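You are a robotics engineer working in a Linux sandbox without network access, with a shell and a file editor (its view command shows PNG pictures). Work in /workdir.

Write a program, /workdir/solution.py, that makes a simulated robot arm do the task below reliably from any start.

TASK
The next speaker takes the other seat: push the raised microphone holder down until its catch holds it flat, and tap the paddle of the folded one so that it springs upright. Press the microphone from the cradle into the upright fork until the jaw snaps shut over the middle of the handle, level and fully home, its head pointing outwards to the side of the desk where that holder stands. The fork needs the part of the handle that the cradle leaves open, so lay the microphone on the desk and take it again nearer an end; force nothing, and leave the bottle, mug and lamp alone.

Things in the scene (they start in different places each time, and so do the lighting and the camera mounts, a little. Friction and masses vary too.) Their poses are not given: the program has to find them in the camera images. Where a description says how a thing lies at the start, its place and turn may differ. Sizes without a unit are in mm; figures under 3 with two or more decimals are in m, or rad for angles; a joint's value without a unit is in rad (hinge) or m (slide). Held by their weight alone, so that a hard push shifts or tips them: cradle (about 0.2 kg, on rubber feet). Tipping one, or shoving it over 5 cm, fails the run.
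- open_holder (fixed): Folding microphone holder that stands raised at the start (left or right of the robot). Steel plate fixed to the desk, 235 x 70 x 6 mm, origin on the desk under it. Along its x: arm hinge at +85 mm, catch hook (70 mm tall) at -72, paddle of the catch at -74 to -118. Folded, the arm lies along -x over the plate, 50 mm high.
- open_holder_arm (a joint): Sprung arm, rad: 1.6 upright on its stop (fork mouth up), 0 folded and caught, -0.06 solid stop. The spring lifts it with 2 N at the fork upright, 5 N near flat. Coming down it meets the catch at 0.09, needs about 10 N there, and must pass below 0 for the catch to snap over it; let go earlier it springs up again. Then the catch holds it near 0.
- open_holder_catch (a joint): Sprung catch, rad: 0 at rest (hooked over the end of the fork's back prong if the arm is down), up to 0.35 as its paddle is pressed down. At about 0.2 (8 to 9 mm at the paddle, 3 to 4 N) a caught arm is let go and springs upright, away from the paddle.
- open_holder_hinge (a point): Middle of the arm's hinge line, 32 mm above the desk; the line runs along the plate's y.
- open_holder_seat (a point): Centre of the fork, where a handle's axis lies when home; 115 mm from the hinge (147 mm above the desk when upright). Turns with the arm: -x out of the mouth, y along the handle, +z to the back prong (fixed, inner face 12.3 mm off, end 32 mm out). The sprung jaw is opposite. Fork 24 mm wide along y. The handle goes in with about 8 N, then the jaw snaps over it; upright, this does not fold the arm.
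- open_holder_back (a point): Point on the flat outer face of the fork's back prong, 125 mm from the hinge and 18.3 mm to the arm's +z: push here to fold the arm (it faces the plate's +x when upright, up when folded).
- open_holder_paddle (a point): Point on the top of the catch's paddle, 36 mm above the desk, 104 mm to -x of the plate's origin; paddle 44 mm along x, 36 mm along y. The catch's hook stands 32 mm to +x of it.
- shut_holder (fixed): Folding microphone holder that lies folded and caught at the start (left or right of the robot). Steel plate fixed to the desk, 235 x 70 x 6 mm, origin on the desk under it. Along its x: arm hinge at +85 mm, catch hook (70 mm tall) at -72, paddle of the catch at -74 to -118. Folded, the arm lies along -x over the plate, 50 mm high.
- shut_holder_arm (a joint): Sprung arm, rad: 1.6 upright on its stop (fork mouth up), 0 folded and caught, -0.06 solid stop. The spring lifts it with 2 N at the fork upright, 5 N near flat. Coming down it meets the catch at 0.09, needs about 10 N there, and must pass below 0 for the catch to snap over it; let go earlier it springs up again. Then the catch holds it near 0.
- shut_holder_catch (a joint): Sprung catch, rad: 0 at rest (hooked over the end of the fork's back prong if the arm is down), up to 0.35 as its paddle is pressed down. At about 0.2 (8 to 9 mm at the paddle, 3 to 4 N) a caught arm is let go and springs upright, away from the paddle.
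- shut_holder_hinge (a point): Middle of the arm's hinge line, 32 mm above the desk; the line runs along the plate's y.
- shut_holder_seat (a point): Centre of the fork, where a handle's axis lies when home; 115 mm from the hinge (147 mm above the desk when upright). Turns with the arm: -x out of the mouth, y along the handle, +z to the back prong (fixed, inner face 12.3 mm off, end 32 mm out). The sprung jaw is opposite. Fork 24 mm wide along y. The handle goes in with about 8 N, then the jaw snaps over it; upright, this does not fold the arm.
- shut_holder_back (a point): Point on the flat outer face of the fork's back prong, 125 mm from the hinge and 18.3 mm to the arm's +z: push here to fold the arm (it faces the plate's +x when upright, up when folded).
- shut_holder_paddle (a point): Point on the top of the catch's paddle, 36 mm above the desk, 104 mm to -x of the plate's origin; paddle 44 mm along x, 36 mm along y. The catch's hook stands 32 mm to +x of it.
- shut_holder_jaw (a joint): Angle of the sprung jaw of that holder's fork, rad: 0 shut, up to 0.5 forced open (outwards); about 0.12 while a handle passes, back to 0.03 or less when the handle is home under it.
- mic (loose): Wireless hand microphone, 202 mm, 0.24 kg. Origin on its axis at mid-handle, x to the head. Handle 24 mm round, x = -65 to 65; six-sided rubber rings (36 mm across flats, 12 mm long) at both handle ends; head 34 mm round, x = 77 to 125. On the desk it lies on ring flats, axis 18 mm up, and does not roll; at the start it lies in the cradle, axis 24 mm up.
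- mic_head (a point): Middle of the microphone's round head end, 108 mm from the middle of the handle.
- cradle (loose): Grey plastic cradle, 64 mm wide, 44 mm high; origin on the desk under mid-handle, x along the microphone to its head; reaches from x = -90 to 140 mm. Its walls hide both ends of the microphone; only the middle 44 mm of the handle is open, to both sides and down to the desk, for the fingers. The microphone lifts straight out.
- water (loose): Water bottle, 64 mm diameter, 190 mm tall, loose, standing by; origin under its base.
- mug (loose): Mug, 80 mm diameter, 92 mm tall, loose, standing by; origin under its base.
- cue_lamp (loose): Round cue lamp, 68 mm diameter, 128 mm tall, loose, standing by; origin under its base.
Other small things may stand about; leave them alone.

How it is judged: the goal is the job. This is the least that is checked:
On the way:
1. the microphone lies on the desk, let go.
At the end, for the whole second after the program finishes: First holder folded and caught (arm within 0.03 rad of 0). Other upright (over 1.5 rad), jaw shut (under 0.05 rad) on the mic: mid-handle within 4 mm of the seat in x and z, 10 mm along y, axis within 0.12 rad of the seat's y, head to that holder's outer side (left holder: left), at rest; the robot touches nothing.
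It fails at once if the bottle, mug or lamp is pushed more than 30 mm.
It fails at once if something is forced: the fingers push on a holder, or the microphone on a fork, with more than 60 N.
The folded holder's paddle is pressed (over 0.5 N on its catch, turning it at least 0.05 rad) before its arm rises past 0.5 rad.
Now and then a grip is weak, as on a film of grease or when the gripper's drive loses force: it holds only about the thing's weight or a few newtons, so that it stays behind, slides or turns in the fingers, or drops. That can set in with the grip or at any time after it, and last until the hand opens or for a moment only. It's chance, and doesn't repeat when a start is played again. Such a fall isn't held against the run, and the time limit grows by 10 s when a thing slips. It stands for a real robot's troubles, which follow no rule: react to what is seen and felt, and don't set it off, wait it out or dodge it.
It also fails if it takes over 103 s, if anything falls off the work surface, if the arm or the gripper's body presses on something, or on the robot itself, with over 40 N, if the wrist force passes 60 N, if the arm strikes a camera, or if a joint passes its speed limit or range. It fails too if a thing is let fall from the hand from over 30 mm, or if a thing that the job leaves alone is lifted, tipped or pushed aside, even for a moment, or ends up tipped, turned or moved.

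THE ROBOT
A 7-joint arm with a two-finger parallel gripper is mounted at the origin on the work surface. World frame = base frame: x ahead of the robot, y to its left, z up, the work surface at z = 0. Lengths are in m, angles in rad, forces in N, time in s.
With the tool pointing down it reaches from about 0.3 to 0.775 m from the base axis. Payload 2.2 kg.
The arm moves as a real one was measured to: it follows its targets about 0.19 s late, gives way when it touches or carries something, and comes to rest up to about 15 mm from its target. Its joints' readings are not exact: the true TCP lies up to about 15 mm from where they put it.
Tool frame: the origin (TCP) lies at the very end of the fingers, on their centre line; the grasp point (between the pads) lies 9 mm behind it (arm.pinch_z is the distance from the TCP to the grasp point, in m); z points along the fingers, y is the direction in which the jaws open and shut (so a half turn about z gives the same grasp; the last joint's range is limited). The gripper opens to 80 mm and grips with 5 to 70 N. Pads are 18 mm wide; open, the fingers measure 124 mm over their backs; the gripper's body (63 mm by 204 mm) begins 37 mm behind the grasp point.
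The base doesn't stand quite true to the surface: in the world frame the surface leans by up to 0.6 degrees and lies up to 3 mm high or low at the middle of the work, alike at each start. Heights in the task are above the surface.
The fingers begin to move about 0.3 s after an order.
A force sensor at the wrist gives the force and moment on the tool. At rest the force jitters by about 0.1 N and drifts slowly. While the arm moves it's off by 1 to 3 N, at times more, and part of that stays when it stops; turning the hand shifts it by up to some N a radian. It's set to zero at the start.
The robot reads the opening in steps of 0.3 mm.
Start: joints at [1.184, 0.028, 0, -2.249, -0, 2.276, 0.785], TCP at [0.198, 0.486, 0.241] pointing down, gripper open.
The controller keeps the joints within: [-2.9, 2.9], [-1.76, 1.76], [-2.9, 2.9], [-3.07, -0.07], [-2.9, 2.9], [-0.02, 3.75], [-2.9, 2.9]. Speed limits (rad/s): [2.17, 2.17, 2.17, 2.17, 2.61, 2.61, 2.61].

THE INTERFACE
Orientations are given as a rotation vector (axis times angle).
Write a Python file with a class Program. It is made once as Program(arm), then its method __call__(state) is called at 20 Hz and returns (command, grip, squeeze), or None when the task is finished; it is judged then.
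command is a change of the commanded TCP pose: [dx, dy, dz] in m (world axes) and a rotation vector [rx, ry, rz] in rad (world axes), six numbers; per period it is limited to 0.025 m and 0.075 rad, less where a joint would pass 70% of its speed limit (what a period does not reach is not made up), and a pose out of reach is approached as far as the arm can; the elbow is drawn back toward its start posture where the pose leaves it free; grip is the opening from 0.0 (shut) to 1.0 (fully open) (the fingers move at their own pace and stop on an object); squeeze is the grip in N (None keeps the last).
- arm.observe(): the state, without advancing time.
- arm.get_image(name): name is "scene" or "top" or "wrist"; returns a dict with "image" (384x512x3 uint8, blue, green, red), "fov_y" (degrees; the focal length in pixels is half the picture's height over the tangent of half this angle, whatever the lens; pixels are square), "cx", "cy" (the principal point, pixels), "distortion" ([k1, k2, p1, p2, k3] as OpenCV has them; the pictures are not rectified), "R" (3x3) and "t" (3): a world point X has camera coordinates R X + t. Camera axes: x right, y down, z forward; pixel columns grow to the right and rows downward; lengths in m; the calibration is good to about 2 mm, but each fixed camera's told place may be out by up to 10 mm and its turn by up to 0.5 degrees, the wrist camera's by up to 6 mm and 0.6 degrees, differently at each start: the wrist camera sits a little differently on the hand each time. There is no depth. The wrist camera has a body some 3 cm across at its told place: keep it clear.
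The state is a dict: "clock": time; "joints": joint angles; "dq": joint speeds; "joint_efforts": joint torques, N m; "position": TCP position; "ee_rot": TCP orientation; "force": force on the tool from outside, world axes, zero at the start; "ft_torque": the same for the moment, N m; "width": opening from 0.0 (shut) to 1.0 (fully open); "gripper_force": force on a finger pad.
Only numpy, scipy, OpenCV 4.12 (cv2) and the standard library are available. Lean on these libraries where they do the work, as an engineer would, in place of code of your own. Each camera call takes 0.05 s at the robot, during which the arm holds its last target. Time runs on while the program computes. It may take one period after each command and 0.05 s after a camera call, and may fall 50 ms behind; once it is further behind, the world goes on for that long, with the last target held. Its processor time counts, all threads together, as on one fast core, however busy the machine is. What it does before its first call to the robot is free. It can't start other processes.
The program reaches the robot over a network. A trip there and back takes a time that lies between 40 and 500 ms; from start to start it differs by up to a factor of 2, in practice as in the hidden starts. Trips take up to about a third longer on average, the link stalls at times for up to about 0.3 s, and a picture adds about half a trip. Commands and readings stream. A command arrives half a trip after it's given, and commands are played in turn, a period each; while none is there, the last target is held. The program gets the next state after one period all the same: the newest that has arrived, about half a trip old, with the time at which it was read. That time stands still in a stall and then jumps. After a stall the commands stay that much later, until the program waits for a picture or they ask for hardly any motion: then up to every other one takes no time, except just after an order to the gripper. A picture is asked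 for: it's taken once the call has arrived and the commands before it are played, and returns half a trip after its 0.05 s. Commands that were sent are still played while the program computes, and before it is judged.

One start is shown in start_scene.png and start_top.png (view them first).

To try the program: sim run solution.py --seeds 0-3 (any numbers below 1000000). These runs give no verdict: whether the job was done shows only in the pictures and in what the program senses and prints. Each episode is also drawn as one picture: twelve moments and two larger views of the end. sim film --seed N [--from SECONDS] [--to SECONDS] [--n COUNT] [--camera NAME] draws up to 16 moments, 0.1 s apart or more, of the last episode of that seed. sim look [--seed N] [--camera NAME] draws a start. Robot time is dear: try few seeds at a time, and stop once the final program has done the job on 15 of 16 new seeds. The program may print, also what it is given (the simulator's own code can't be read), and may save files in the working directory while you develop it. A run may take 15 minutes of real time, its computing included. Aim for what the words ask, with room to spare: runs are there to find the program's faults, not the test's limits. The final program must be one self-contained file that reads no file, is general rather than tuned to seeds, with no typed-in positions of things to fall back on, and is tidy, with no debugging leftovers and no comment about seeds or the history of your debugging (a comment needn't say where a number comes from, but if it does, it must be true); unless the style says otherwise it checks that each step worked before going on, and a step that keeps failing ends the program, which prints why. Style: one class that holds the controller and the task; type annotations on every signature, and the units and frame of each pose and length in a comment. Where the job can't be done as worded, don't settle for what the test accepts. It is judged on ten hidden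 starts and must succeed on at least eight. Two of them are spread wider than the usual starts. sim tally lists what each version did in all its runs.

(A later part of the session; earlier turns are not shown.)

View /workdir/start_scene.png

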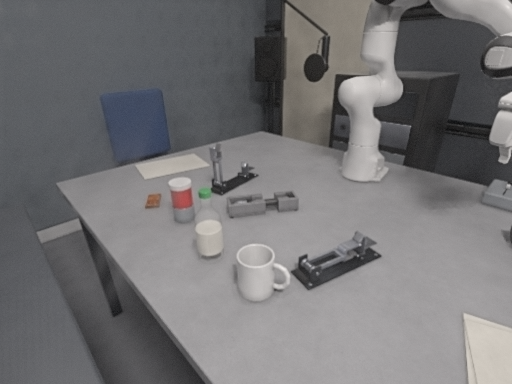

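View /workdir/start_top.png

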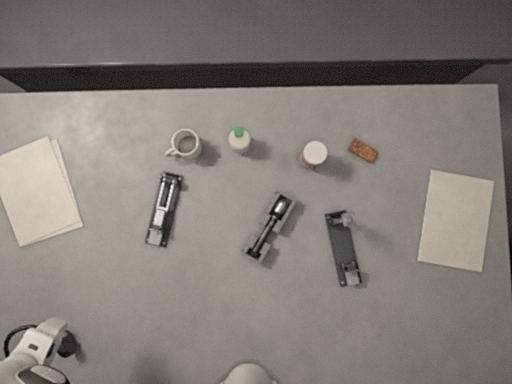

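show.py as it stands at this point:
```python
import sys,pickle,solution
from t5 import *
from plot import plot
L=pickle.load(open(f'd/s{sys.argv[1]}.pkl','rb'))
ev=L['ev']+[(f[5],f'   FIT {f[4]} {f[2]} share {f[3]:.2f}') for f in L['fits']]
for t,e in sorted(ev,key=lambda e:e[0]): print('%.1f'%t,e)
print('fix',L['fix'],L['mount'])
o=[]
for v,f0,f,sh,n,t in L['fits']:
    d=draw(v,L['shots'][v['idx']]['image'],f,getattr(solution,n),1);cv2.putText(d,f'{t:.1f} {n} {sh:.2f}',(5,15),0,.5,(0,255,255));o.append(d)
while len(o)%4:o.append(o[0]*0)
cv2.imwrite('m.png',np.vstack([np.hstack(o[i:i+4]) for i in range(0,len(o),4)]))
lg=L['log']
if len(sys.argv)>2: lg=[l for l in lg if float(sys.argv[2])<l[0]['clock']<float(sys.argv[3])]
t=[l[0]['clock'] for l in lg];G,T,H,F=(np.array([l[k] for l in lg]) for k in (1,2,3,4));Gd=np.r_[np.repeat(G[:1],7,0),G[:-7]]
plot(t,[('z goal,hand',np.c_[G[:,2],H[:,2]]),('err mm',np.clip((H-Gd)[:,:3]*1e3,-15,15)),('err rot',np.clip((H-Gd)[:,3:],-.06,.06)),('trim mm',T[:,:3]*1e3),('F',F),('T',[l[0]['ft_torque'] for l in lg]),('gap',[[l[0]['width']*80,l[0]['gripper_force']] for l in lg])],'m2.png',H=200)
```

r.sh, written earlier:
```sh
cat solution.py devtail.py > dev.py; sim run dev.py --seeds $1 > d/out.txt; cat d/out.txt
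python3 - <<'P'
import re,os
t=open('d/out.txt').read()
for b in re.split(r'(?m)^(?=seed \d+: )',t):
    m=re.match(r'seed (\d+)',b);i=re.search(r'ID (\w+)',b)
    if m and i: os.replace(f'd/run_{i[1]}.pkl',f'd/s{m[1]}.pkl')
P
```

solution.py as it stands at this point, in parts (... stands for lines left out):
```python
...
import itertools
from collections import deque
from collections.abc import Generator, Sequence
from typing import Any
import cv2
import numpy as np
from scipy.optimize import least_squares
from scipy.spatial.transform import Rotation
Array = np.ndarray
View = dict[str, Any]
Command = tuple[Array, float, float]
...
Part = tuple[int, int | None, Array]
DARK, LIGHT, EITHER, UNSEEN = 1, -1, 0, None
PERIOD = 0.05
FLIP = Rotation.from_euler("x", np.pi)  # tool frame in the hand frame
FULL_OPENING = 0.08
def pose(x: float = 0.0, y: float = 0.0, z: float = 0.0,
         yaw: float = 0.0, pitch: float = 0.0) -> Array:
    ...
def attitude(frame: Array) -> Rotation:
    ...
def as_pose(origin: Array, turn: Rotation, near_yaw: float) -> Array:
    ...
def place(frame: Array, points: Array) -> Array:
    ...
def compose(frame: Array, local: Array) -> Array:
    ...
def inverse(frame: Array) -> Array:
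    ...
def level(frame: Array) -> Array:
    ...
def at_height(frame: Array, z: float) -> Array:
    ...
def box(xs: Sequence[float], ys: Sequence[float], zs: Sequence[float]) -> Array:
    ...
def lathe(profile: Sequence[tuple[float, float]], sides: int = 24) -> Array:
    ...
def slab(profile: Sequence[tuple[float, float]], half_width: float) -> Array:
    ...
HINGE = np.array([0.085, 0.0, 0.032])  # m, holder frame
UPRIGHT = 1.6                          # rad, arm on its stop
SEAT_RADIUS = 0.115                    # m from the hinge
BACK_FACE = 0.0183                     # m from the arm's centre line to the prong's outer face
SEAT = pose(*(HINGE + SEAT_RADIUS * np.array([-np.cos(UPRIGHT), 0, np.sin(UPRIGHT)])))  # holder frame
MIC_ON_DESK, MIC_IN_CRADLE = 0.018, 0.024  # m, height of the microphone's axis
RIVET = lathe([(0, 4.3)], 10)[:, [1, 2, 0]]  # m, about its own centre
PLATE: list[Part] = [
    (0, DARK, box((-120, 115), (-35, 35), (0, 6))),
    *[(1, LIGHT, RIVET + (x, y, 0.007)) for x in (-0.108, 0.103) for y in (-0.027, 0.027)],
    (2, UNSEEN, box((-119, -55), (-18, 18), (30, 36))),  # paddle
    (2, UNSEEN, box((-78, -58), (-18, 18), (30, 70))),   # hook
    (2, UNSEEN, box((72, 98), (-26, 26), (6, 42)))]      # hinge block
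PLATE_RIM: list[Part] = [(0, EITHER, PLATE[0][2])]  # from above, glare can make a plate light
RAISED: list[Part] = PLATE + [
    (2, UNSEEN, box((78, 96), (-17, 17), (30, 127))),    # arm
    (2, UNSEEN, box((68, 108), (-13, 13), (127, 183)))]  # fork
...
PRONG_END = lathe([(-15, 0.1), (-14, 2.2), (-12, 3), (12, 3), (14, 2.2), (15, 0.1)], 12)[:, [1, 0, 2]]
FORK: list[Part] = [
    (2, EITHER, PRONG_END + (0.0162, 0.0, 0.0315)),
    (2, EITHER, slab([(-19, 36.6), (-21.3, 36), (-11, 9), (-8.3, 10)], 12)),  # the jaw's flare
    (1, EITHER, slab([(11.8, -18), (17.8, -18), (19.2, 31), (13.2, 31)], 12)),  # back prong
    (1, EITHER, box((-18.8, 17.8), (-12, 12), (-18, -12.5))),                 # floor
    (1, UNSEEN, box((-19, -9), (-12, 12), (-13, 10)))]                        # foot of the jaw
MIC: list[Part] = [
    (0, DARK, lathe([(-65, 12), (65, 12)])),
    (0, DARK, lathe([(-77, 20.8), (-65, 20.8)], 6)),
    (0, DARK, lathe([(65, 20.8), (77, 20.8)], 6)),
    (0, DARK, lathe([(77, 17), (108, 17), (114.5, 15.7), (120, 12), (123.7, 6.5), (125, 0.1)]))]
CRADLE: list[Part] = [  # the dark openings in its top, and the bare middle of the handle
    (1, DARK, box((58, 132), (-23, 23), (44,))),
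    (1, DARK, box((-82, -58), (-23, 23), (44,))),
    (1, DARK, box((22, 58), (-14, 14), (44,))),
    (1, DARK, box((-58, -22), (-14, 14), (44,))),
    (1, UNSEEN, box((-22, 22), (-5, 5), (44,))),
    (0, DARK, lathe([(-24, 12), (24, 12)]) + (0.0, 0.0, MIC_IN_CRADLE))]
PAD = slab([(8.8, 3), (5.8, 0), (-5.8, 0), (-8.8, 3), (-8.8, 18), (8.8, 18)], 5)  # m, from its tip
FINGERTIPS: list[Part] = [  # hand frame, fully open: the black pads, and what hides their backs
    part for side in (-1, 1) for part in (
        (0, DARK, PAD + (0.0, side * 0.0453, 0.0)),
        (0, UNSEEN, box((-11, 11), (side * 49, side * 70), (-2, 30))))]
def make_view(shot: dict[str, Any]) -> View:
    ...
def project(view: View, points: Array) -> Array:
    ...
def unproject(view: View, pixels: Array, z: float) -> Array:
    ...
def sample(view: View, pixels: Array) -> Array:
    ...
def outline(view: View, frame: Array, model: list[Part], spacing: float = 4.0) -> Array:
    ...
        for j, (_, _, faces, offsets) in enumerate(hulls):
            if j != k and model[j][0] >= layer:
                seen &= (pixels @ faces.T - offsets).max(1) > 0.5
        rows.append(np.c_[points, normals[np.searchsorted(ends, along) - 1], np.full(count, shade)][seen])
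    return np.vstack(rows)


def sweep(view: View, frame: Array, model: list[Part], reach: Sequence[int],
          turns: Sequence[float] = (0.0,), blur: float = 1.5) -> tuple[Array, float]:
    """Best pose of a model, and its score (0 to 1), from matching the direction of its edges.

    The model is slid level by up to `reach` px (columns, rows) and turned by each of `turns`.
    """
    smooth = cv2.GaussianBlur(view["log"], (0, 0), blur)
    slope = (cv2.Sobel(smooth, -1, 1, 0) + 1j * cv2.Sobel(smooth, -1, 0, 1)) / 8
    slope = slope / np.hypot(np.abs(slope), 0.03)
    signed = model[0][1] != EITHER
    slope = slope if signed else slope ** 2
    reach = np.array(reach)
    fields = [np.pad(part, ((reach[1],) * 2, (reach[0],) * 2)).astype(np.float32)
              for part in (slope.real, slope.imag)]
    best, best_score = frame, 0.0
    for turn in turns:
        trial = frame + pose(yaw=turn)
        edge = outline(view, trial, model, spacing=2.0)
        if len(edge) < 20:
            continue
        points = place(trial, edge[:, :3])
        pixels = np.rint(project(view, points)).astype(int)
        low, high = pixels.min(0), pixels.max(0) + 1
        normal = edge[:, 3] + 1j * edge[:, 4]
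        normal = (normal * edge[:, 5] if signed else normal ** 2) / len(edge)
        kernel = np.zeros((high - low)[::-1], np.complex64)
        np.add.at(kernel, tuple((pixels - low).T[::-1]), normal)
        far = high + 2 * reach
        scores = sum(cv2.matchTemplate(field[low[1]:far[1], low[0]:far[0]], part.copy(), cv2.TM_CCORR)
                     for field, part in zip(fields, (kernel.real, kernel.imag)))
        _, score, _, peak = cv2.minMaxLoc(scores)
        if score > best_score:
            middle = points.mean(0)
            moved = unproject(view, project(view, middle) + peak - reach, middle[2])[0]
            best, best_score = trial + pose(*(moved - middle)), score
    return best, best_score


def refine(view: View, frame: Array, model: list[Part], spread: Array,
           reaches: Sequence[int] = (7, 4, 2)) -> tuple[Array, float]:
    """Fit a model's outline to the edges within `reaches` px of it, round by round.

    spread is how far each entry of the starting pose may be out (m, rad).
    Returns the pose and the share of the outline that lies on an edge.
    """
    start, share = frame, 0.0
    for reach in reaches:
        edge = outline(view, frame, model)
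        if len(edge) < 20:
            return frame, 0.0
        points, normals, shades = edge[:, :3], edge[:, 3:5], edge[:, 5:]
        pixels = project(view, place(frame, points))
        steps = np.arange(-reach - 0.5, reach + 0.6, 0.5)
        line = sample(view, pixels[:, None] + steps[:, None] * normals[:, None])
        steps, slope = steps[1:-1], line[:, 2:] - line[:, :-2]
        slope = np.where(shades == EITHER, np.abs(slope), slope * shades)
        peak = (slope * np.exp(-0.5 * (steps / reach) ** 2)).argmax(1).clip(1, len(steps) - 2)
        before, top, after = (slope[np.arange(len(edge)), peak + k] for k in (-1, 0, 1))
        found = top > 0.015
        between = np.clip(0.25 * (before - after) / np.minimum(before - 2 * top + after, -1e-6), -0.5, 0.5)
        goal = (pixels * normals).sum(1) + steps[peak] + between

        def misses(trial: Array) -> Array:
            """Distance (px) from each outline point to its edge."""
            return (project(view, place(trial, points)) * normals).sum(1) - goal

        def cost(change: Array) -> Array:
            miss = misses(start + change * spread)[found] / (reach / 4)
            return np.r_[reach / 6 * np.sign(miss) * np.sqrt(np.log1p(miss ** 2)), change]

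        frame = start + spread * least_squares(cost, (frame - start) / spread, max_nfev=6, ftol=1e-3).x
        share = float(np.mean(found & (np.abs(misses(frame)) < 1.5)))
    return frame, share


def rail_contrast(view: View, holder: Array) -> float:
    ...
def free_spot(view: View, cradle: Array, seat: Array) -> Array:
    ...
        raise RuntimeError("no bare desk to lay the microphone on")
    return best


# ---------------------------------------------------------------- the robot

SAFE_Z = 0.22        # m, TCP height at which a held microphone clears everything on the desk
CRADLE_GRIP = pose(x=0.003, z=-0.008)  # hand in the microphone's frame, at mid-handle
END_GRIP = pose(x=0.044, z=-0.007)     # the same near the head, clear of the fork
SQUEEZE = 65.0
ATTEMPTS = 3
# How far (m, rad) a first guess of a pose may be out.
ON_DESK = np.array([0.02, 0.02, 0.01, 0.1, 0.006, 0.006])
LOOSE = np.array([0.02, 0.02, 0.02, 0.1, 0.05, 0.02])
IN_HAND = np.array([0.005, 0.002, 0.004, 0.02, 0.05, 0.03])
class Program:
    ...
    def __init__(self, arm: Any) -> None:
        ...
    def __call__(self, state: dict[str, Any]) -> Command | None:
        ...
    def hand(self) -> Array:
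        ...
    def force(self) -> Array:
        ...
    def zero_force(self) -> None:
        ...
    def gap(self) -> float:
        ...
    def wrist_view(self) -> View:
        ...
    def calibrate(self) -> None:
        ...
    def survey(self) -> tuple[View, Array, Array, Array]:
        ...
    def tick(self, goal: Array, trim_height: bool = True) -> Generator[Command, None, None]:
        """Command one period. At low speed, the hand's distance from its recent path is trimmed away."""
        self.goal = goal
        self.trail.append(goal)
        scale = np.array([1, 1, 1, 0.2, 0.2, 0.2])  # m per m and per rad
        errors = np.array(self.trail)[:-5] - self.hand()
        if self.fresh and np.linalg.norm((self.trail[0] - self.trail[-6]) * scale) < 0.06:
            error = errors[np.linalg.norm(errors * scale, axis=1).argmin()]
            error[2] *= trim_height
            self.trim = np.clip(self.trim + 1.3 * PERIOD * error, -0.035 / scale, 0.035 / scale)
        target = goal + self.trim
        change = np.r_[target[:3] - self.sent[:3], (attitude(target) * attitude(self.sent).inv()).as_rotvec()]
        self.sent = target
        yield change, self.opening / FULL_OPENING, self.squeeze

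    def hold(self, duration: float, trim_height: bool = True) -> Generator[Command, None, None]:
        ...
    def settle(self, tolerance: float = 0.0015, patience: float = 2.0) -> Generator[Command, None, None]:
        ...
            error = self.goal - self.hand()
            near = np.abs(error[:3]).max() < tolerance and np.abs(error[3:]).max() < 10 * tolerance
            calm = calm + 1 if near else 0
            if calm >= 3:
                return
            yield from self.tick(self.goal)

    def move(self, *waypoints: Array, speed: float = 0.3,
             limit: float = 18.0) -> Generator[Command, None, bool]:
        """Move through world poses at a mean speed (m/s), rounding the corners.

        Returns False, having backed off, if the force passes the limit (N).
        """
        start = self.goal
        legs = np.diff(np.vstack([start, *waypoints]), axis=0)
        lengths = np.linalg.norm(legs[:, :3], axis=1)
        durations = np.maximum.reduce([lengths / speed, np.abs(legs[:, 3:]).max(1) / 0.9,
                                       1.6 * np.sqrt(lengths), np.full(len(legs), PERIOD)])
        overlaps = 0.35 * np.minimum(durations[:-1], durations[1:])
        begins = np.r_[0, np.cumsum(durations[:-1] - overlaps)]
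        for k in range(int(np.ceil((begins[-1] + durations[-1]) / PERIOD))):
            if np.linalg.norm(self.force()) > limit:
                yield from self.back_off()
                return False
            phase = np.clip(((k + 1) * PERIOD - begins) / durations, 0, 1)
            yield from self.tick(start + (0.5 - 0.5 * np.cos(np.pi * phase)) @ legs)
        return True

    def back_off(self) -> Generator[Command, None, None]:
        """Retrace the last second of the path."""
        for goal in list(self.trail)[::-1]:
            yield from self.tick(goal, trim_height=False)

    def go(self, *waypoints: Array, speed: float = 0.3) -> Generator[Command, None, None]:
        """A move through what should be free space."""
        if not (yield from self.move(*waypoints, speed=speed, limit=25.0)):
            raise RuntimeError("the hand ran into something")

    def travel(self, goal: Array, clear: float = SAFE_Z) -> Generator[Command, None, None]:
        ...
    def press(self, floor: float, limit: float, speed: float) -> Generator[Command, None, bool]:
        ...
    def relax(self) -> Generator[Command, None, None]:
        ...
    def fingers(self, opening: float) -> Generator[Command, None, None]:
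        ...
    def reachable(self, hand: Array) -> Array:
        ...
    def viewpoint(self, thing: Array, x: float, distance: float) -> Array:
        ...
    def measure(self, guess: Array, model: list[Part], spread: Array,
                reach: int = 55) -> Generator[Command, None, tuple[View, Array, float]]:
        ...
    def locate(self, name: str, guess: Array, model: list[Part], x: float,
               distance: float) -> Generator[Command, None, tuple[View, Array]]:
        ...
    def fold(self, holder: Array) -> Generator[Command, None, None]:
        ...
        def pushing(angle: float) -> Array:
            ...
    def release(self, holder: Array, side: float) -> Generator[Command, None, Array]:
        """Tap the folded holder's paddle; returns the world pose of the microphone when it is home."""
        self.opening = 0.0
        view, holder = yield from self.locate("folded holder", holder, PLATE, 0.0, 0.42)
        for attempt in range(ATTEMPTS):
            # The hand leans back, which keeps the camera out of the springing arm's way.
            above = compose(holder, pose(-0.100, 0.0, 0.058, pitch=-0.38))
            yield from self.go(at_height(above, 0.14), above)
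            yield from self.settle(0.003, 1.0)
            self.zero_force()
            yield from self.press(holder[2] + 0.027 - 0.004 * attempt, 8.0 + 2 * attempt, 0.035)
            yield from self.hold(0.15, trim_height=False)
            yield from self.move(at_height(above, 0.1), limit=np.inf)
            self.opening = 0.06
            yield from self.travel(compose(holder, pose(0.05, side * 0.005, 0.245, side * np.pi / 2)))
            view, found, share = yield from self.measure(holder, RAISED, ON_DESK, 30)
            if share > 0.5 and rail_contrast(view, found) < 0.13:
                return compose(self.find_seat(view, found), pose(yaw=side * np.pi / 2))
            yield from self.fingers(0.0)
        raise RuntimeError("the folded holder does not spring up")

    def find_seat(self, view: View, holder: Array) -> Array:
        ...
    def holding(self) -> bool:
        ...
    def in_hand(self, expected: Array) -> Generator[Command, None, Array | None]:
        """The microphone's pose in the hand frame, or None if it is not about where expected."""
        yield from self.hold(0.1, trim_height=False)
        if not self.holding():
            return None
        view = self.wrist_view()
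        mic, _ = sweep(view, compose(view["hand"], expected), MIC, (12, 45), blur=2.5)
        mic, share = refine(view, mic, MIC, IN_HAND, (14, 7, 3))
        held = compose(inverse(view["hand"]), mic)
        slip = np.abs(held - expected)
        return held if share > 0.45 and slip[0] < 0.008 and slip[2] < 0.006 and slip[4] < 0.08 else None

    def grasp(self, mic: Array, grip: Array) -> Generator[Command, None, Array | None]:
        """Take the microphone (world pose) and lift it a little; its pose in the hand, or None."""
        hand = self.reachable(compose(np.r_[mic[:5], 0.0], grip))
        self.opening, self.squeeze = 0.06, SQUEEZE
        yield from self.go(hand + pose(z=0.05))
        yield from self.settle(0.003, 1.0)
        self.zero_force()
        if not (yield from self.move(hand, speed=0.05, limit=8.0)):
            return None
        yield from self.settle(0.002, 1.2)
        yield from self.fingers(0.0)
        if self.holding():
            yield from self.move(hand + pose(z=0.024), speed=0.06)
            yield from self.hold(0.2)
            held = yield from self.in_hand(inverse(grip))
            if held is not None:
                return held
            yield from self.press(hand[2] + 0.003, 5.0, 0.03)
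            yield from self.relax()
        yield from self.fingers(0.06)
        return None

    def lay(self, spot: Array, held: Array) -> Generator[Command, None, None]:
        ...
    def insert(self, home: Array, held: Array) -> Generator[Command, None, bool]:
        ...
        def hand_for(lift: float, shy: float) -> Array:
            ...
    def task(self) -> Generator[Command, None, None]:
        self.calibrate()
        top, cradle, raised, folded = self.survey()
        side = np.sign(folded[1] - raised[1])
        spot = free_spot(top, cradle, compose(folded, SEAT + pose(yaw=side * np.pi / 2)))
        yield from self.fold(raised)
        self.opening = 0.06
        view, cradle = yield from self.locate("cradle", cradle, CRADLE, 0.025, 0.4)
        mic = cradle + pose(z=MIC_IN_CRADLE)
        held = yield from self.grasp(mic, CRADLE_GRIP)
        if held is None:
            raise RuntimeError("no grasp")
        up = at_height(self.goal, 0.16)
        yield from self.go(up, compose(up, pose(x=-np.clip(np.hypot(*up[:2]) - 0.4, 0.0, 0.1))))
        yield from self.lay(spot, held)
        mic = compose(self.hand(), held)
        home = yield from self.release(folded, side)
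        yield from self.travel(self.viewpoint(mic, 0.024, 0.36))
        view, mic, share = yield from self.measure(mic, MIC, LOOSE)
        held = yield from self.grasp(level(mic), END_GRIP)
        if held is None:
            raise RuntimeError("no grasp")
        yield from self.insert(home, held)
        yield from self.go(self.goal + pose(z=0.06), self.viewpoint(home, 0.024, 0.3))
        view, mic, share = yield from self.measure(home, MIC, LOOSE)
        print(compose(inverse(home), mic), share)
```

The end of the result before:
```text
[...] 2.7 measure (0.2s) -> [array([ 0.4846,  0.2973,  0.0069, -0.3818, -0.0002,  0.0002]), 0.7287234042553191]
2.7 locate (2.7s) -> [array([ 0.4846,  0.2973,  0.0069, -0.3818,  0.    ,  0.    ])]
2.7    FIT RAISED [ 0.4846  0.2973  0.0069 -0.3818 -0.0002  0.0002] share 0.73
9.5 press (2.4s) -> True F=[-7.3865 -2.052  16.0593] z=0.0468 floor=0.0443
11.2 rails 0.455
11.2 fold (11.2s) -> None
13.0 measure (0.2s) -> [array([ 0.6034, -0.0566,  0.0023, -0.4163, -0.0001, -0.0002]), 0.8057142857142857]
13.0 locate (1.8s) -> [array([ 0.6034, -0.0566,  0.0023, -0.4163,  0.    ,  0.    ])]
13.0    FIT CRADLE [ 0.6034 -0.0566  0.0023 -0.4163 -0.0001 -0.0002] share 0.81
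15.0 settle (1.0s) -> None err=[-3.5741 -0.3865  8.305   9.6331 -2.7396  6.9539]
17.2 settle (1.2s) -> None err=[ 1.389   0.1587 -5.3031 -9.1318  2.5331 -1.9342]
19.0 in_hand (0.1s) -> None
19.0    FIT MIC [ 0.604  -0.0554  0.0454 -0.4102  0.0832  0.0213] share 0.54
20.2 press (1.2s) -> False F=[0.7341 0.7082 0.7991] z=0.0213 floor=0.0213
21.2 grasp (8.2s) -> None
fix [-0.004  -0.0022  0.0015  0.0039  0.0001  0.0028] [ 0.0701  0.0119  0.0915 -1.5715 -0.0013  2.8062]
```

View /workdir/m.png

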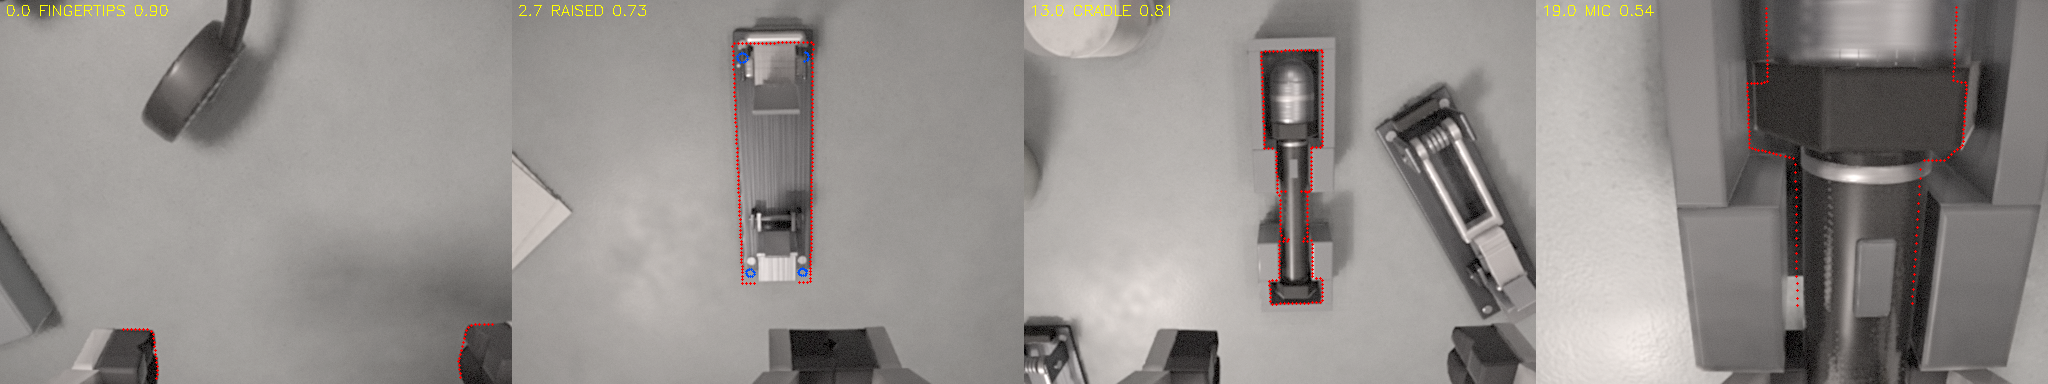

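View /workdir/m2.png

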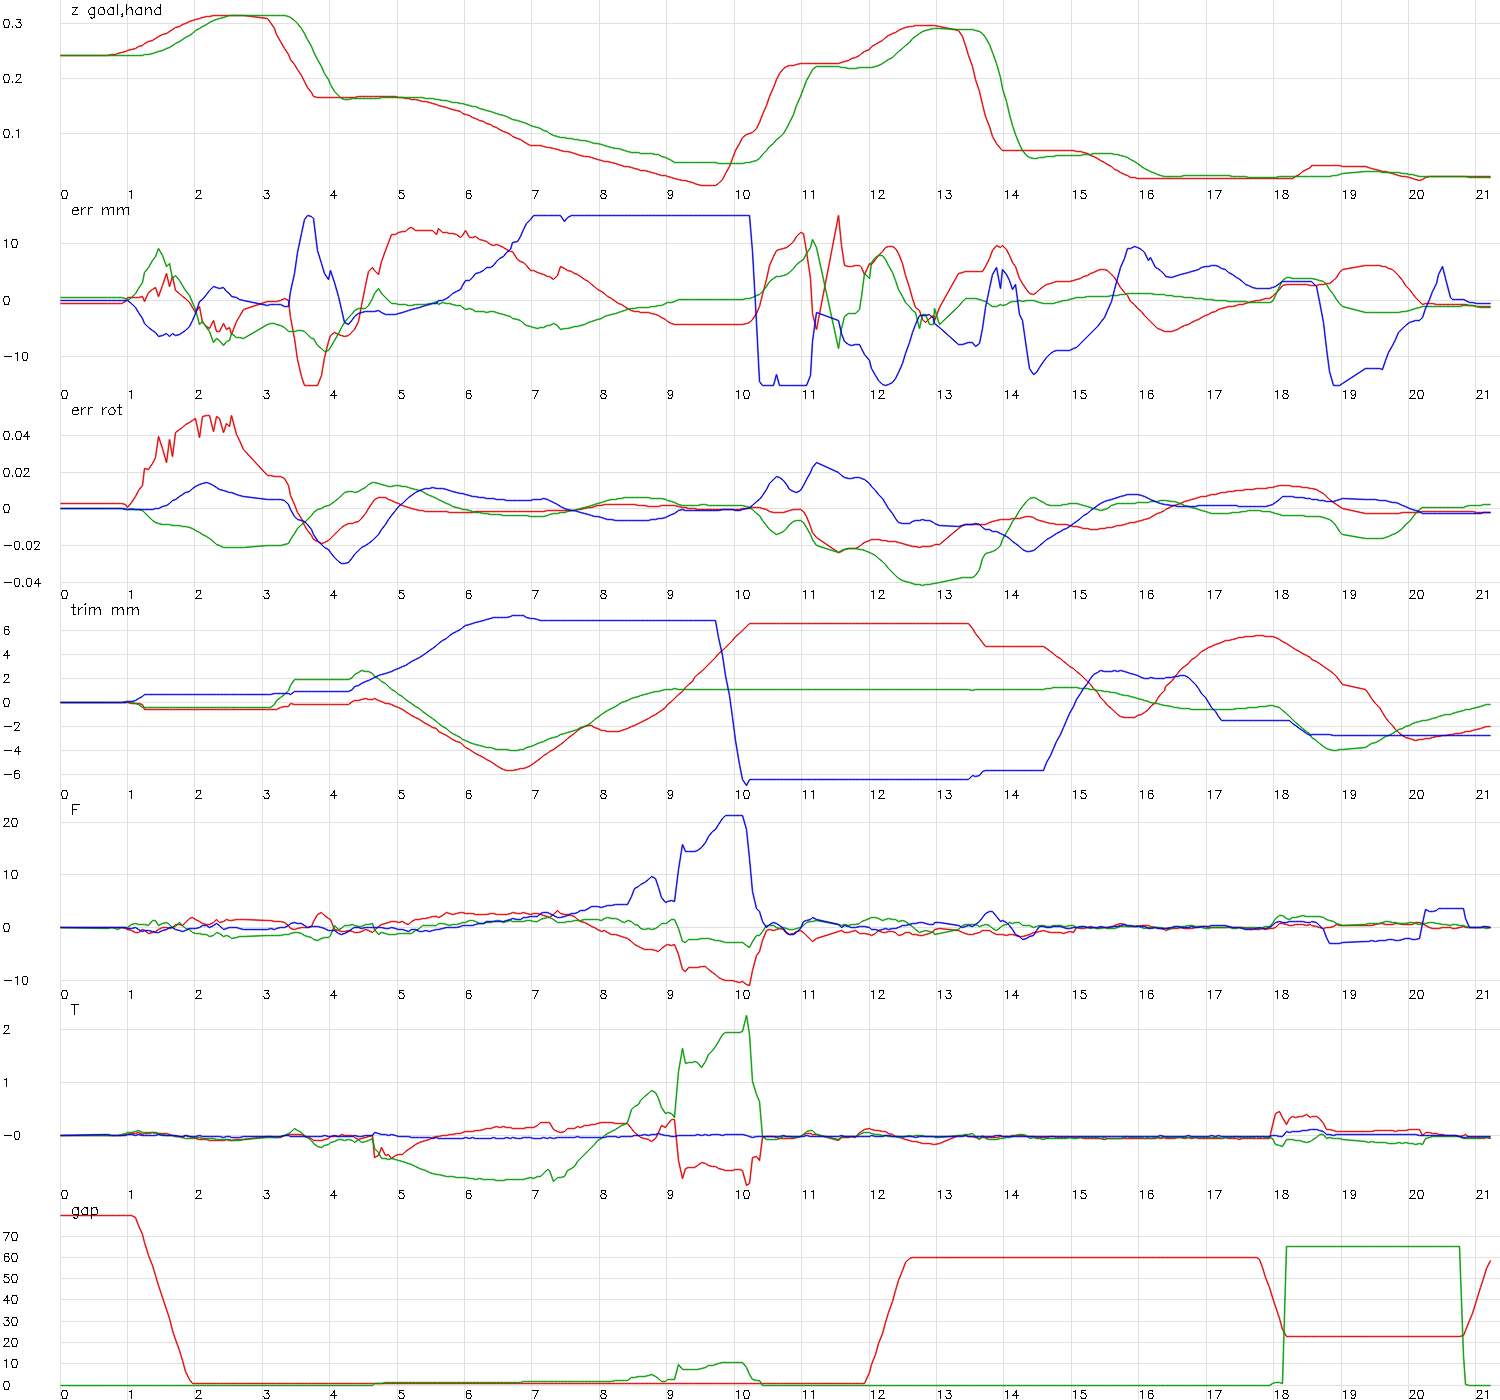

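```bash
cd /workdir; python3 - <<'E'
s=open('solution.py').read()
def rep(a,b):
    global s
    assert a in s,a
    s=s.replace(a,b)
rep('''def sweep(view''','''def balance(normals: Array) -> Array:
    """Weights, summing to 1, that let the few edges across a long thing count like those along it."""
    scatter = normals.T @ normals / len(normals) + 0.03 * np.eye(2)
    weights = (normals @ np.linalg.inv(scatter) * normals).sum(1)
    return weights / weights.sum()


def sweep(view''')
rep("else normal ** 2) / len(edge)","else normal ** 2) * balance(edge[:, 3:5])")
rep("float(np.mean(found & (np.abs(misses(frame)) < 1.5)))","float(balance(normals) @ (found & (np.abs(misses(frame)) < 1.5)))")
rep('''        if self.fresh and np.linalg.norm((self.trail[0] - self.trail[-6]) * scale) < 0.06:
''','''        if np.linalg.norm((self.trail[0] - self.trail[-6]) * scale) > 0.06:
            self.trim *= 0.85
        elif self.fresh:
''')
rep("speed: float = 0.3","speed: float = 0.25")
rep("1.6 * np.sqrt","2.2 * np.sqrt")
rep("yield from self.tick(start + (0.5 - 0.5 * np.cos(np.pi * phase)) @ legs)","yield from self.tick(start + (0.5 - 0.5 * np.cos(np.pi * phase)) @ legs, trim_height=False)")
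rep("pose(-0.100, 0.0, 0.058","pose(-0.098, 0.0, 0.058")
rep('''    def grasp(self, mic: Array, grip: Array) -> Generator[Command, None, Array | None]:
        """Take the microphone (world pose) and lift it a little; its pose in the hand, or None."""
        hand = self.reachable(compose(np.r_[mic[:5], 0.0], grip))
        self.opening, self.squeeze = 0.06, SQUEEZE
        yield from self.go(hand + pose(z=0.05))
        yield from self.settle(0.003, 1.0)
        self.zero_force()
''','''    def grasp(self, thing: Array, model: list[Part], grip: Array) -> Generator[Command, None, Array | None]:
        """Take the microphone (world pose) and lift it a little; its pose in the hand, or None."""
        self.opening, self.squeeze = 0.06, SQUEEZE
        yield from self.go(self.reachable(compose(np.r_[thing[:5], 0.0], grip)) + pose(z=0.06))
        _, near, share = yield from self.measure(thing, model, NEAR, 25)
        thing = near if share > 0.5 else thing
        hand = self.reachable(compose(np.r_[thing[:5], 0.0], grip))
        yield from self.hold(0.2)
        self.zero_force()
''')
rep("yield from self.move(hand, speed=0.05, limit=8.0)","yield from self.move(hand, speed=0.04, limit=8.0)")
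rep("hand + pose(z=0.024), speed=0.06","hand + pose(z=0.035), speed=0.06")
rep("CRADLE_GRIP = pose(x=0.003, z=-0.008)","CRADLE_GRIP = pose(x=0.003, z=0.016)")
rep("self.in_hand(inverse(grip))","self.in_hand(pose(-grip[0], 0.0, 0.0075))")
rep("LOOSE =","NEAR = np.array([0.003, 0.005, 0.002, 0.01, 0.004, 0.004])\nLOOSE =")
rep("self.grasp(mic, CRADLE_GRIP)","self.grasp(cradle, CRADLE, CRADLE_GRIP)")
rep("self.grasp(level(mic), END_GRIP)","self.grasp(level(mic), MIC, END_GRIP)")
rep("        return held if share > 0.45 and slip[0] < 0.008 and slip[2] < 0.006 and slip[4] < 0.08 else None","        print('held', held, share)\n        return expected")
rep("at_height(self.goal, 0.16)","at_height(self.goal, 0.175)")
open('solution.py','w').write(s)
E
bash r.sh 0; python3 show.py 0
```

View /workdir/m.png

View /workdir/m2.png

```text
seed 0: ran (59.54 s, 0.26 s of it while the program computed)
  peaks (forces smoothed over 0.04 s; joint_speed as a share of its limit): {'wrist_N': 17.51, 'joint_speed': 0.7}
  printed:
    held [-0.0097  0.0013  0.0131  0.0013  0.0161 -0.0605] 0.5195747608910366
    held [-0.0419 -0.0032  0.0108  0.0075  0.017   0.013 ] 0.41038509898652126
    held [-0.0346 -0.0006  0.0135 -0.0001  0.0667 -0.0231] 0.42921730220206095
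    held [-0.0417  0.0021  0.0169 -0.0199  0.091  -0.0003] 0.49329225102610974
    [ 0.0146 -0.0017 -0.002  -0.0171  0.0092  0.0004] 0.7490498896985525
    ID 87506f
seed 0 drawn, picture: /workdir/pics/film_4_0.png
1 run
0.0 rails 0.355
0.0 rails 0.013
0.0    FIT FINGERTIPS [ 0.1994  0.4818  0.2435  1.1866 -0.0016  0.0027] share 0.92
2.5 measure (0.2s) -> [array([ 0.4953,  0.2922,  0.0013, -0.3748, -0.0026,  0.0003]), 0.807230370155392]
2.5 locate (2.5s) -> [array([ 0.4953,  0.2922,  0.0013, -0.3748,  0.    ,  0.    ])]
2.5    FIT RAISED [ 0.4953  0.2922  0.0013 -0.3748 -0.0026  0.0003] share 0.81
9.2 press (1.9s) -> True F=[-5.0243 -1.1657 16.999 ] z=0.0479 floor=0.0388
11.3 rails 0.423
11.3 fold (11.3s) -> None
13.4 measure (0.3s) -> [array([ 0.6034, -0.0568,  0.0023, -0.4186, -0.0009,  0.0002]), 0.8209360496957796]
13.4 locate (2.1s) -> [array([ 0.6034, -0.0568,  0.0023, -0.4186,  0.    ,  0.    ])]
13.4    FIT CRADLE [ 0.6034 -0.0568  0.0023 -0.4186 -0.0009  0.0002] share 0.82
15.0 measure (0.2s) -> [array([ 0.6085, -0.0511, -0.0026, -0.4276,  0.0013,  0.0012]), 0.6292072575748979]
15.0    FIT CRADLE [ 0.6085 -0.0511 -0.0026 -0.4276  0.0013  0.0012] share 0.63
18.3 settle (1.2s) -> None err=[-0.8088 -0.3803 -2.9117  4.8196  0.8361 -6.8421]
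20.2 in_hand (0.1s) -> [-0.003   0.      0.0075  0.      0.      0.    ]
20.2 grasp (6.7s) -> [-0.003   0.      0.0075  0.      0.      0.    ]
20.2    FIT MIC [ 0.6109 -0.0484  0.0493 -0.4254  0.0005 -0.0549] share 0.52
25.8 press (2.1s) -> True F=[-3.4828 -1.0011 11.4705] z=0.0034 floor=-0.0045
26.9 lay (5.2s) -> None
29.8 measure (0.3s) -> [array([ 0.5223, -0.2   ,  0.0031,  0.1342,  0.002 ,  0.0001]), 0.8630132076074845]
29.8 locate (2.9s) -> [array([ 0.5223, -0.2   ,  0.0031,  0.1342,  0.    ,  0.    ])]
29.8    FIT PLATE [ 0.5223 -0.2     0.0031  0.1342  0.002   0.0001] share 0.86
32.8 settle (1.0s) -> None err=[ -1.8695  -4.9058  -6.9603   9.7643 -11.2631 -15.8469]
34.4 press (1.6s) -> False F=[-2.5994  0.0806  3.1383] z=0.0291 floor=0.0301
37.8 measure (0.2s) -> [array([ 0.5249, -0.1972,  0.004 ,  0.1411,  0.    , -0.0009]), 0.798285079081176]
37.8 rails 0.061
37.8 release (10.9s) -> [ 0.6128 -0.1785  0.1509 -1.4298  0.      0.    ]
37.8    FIT RAISED [ 0.5249 -0.1972  0.004   0.1411  0.     -0.0009] share 0.80
37.8    FIT FORK [ 0.6128 -0.1785  0.1509  0.141  -0.0001  0.0001] share 0.68
39.7 measure (0.3s) -> [array([ 0.3529,  0.0712,  0.0071, -1.4614,  0.0434,  0.0181]), 0.7805542077664024]
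39.7    FIT MIC [ 0.3529  0.0712  0.0071 -1.4614  0.0434  0.0181] share 0.78
41.2 measure (0.2s) -> [array([ 0.3513,  0.0803,  0.008 , -1.4612,  0.0001, -0.0001]), 0.656564330833988]
41.2    FIT MIC [ 0.3513  0.0803  0.008  -1.4612  0.0001 -0.0001] share 0.66
44.4 settle (1.2s) -> None err=[-1.8646  0.759  -6.2755 -4.821   1.5599  1.0013]
46.4 in_hand (0.1s) -> [-0.044   0.      0.0075  0.      0.      0.    ]
46.4 grasp (6.7s) -> [-0.044   0.      0.0075  0.      0.      0.    ]
46.4    FIT MIC [ 0.3534  0.0797  0.0384 -1.4554  0.0139  0.0296] share 0.41
49.1 in_hand (0.1s) -> [-0.044   0.      0.0075  0.      0.      0.    ]
49.1    FIT MIC [ 0.6016 -0.1877  0.2283 -1.3737  0.0369 -0.0037] share 0.43
51.0 settle (1.1s) -> None err=[ -0.303   -0.1719   0.0237  -6.8671   3.7337 -10.5654]
54.2 press (2.3s) -> False F=[-0.6845 -0.3138  3.9966] z=0.1364 floor=0.1384
55.2 in_hand (0.1s) -> [-0.044   0.      0.0075  0.      0.      0.    ]
55.2    FIT MIC [ 0.6168 -0.1826  0.1536 -1.4498  0.0855  0.0061] share 0.49
56.4 insert (10.0s) -> True
57.9 measure (0.3s) -> [array([ 0.6131, -0.1932,  0.1489, -1.4469,  0.0092,  0.0004]), 0.7490498896985525]
57.9    FIT MIC [ 0.6131 -0.1932  0.1489 -1.4469  0.0092  0.0004] share 0.75
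fix [-0.004  -0.0022  0.0015  0.0039  0.0001  0.0028] [ 0.0701  0.0119  0.0915 -1.5715 -0.0013  2.8062]
```

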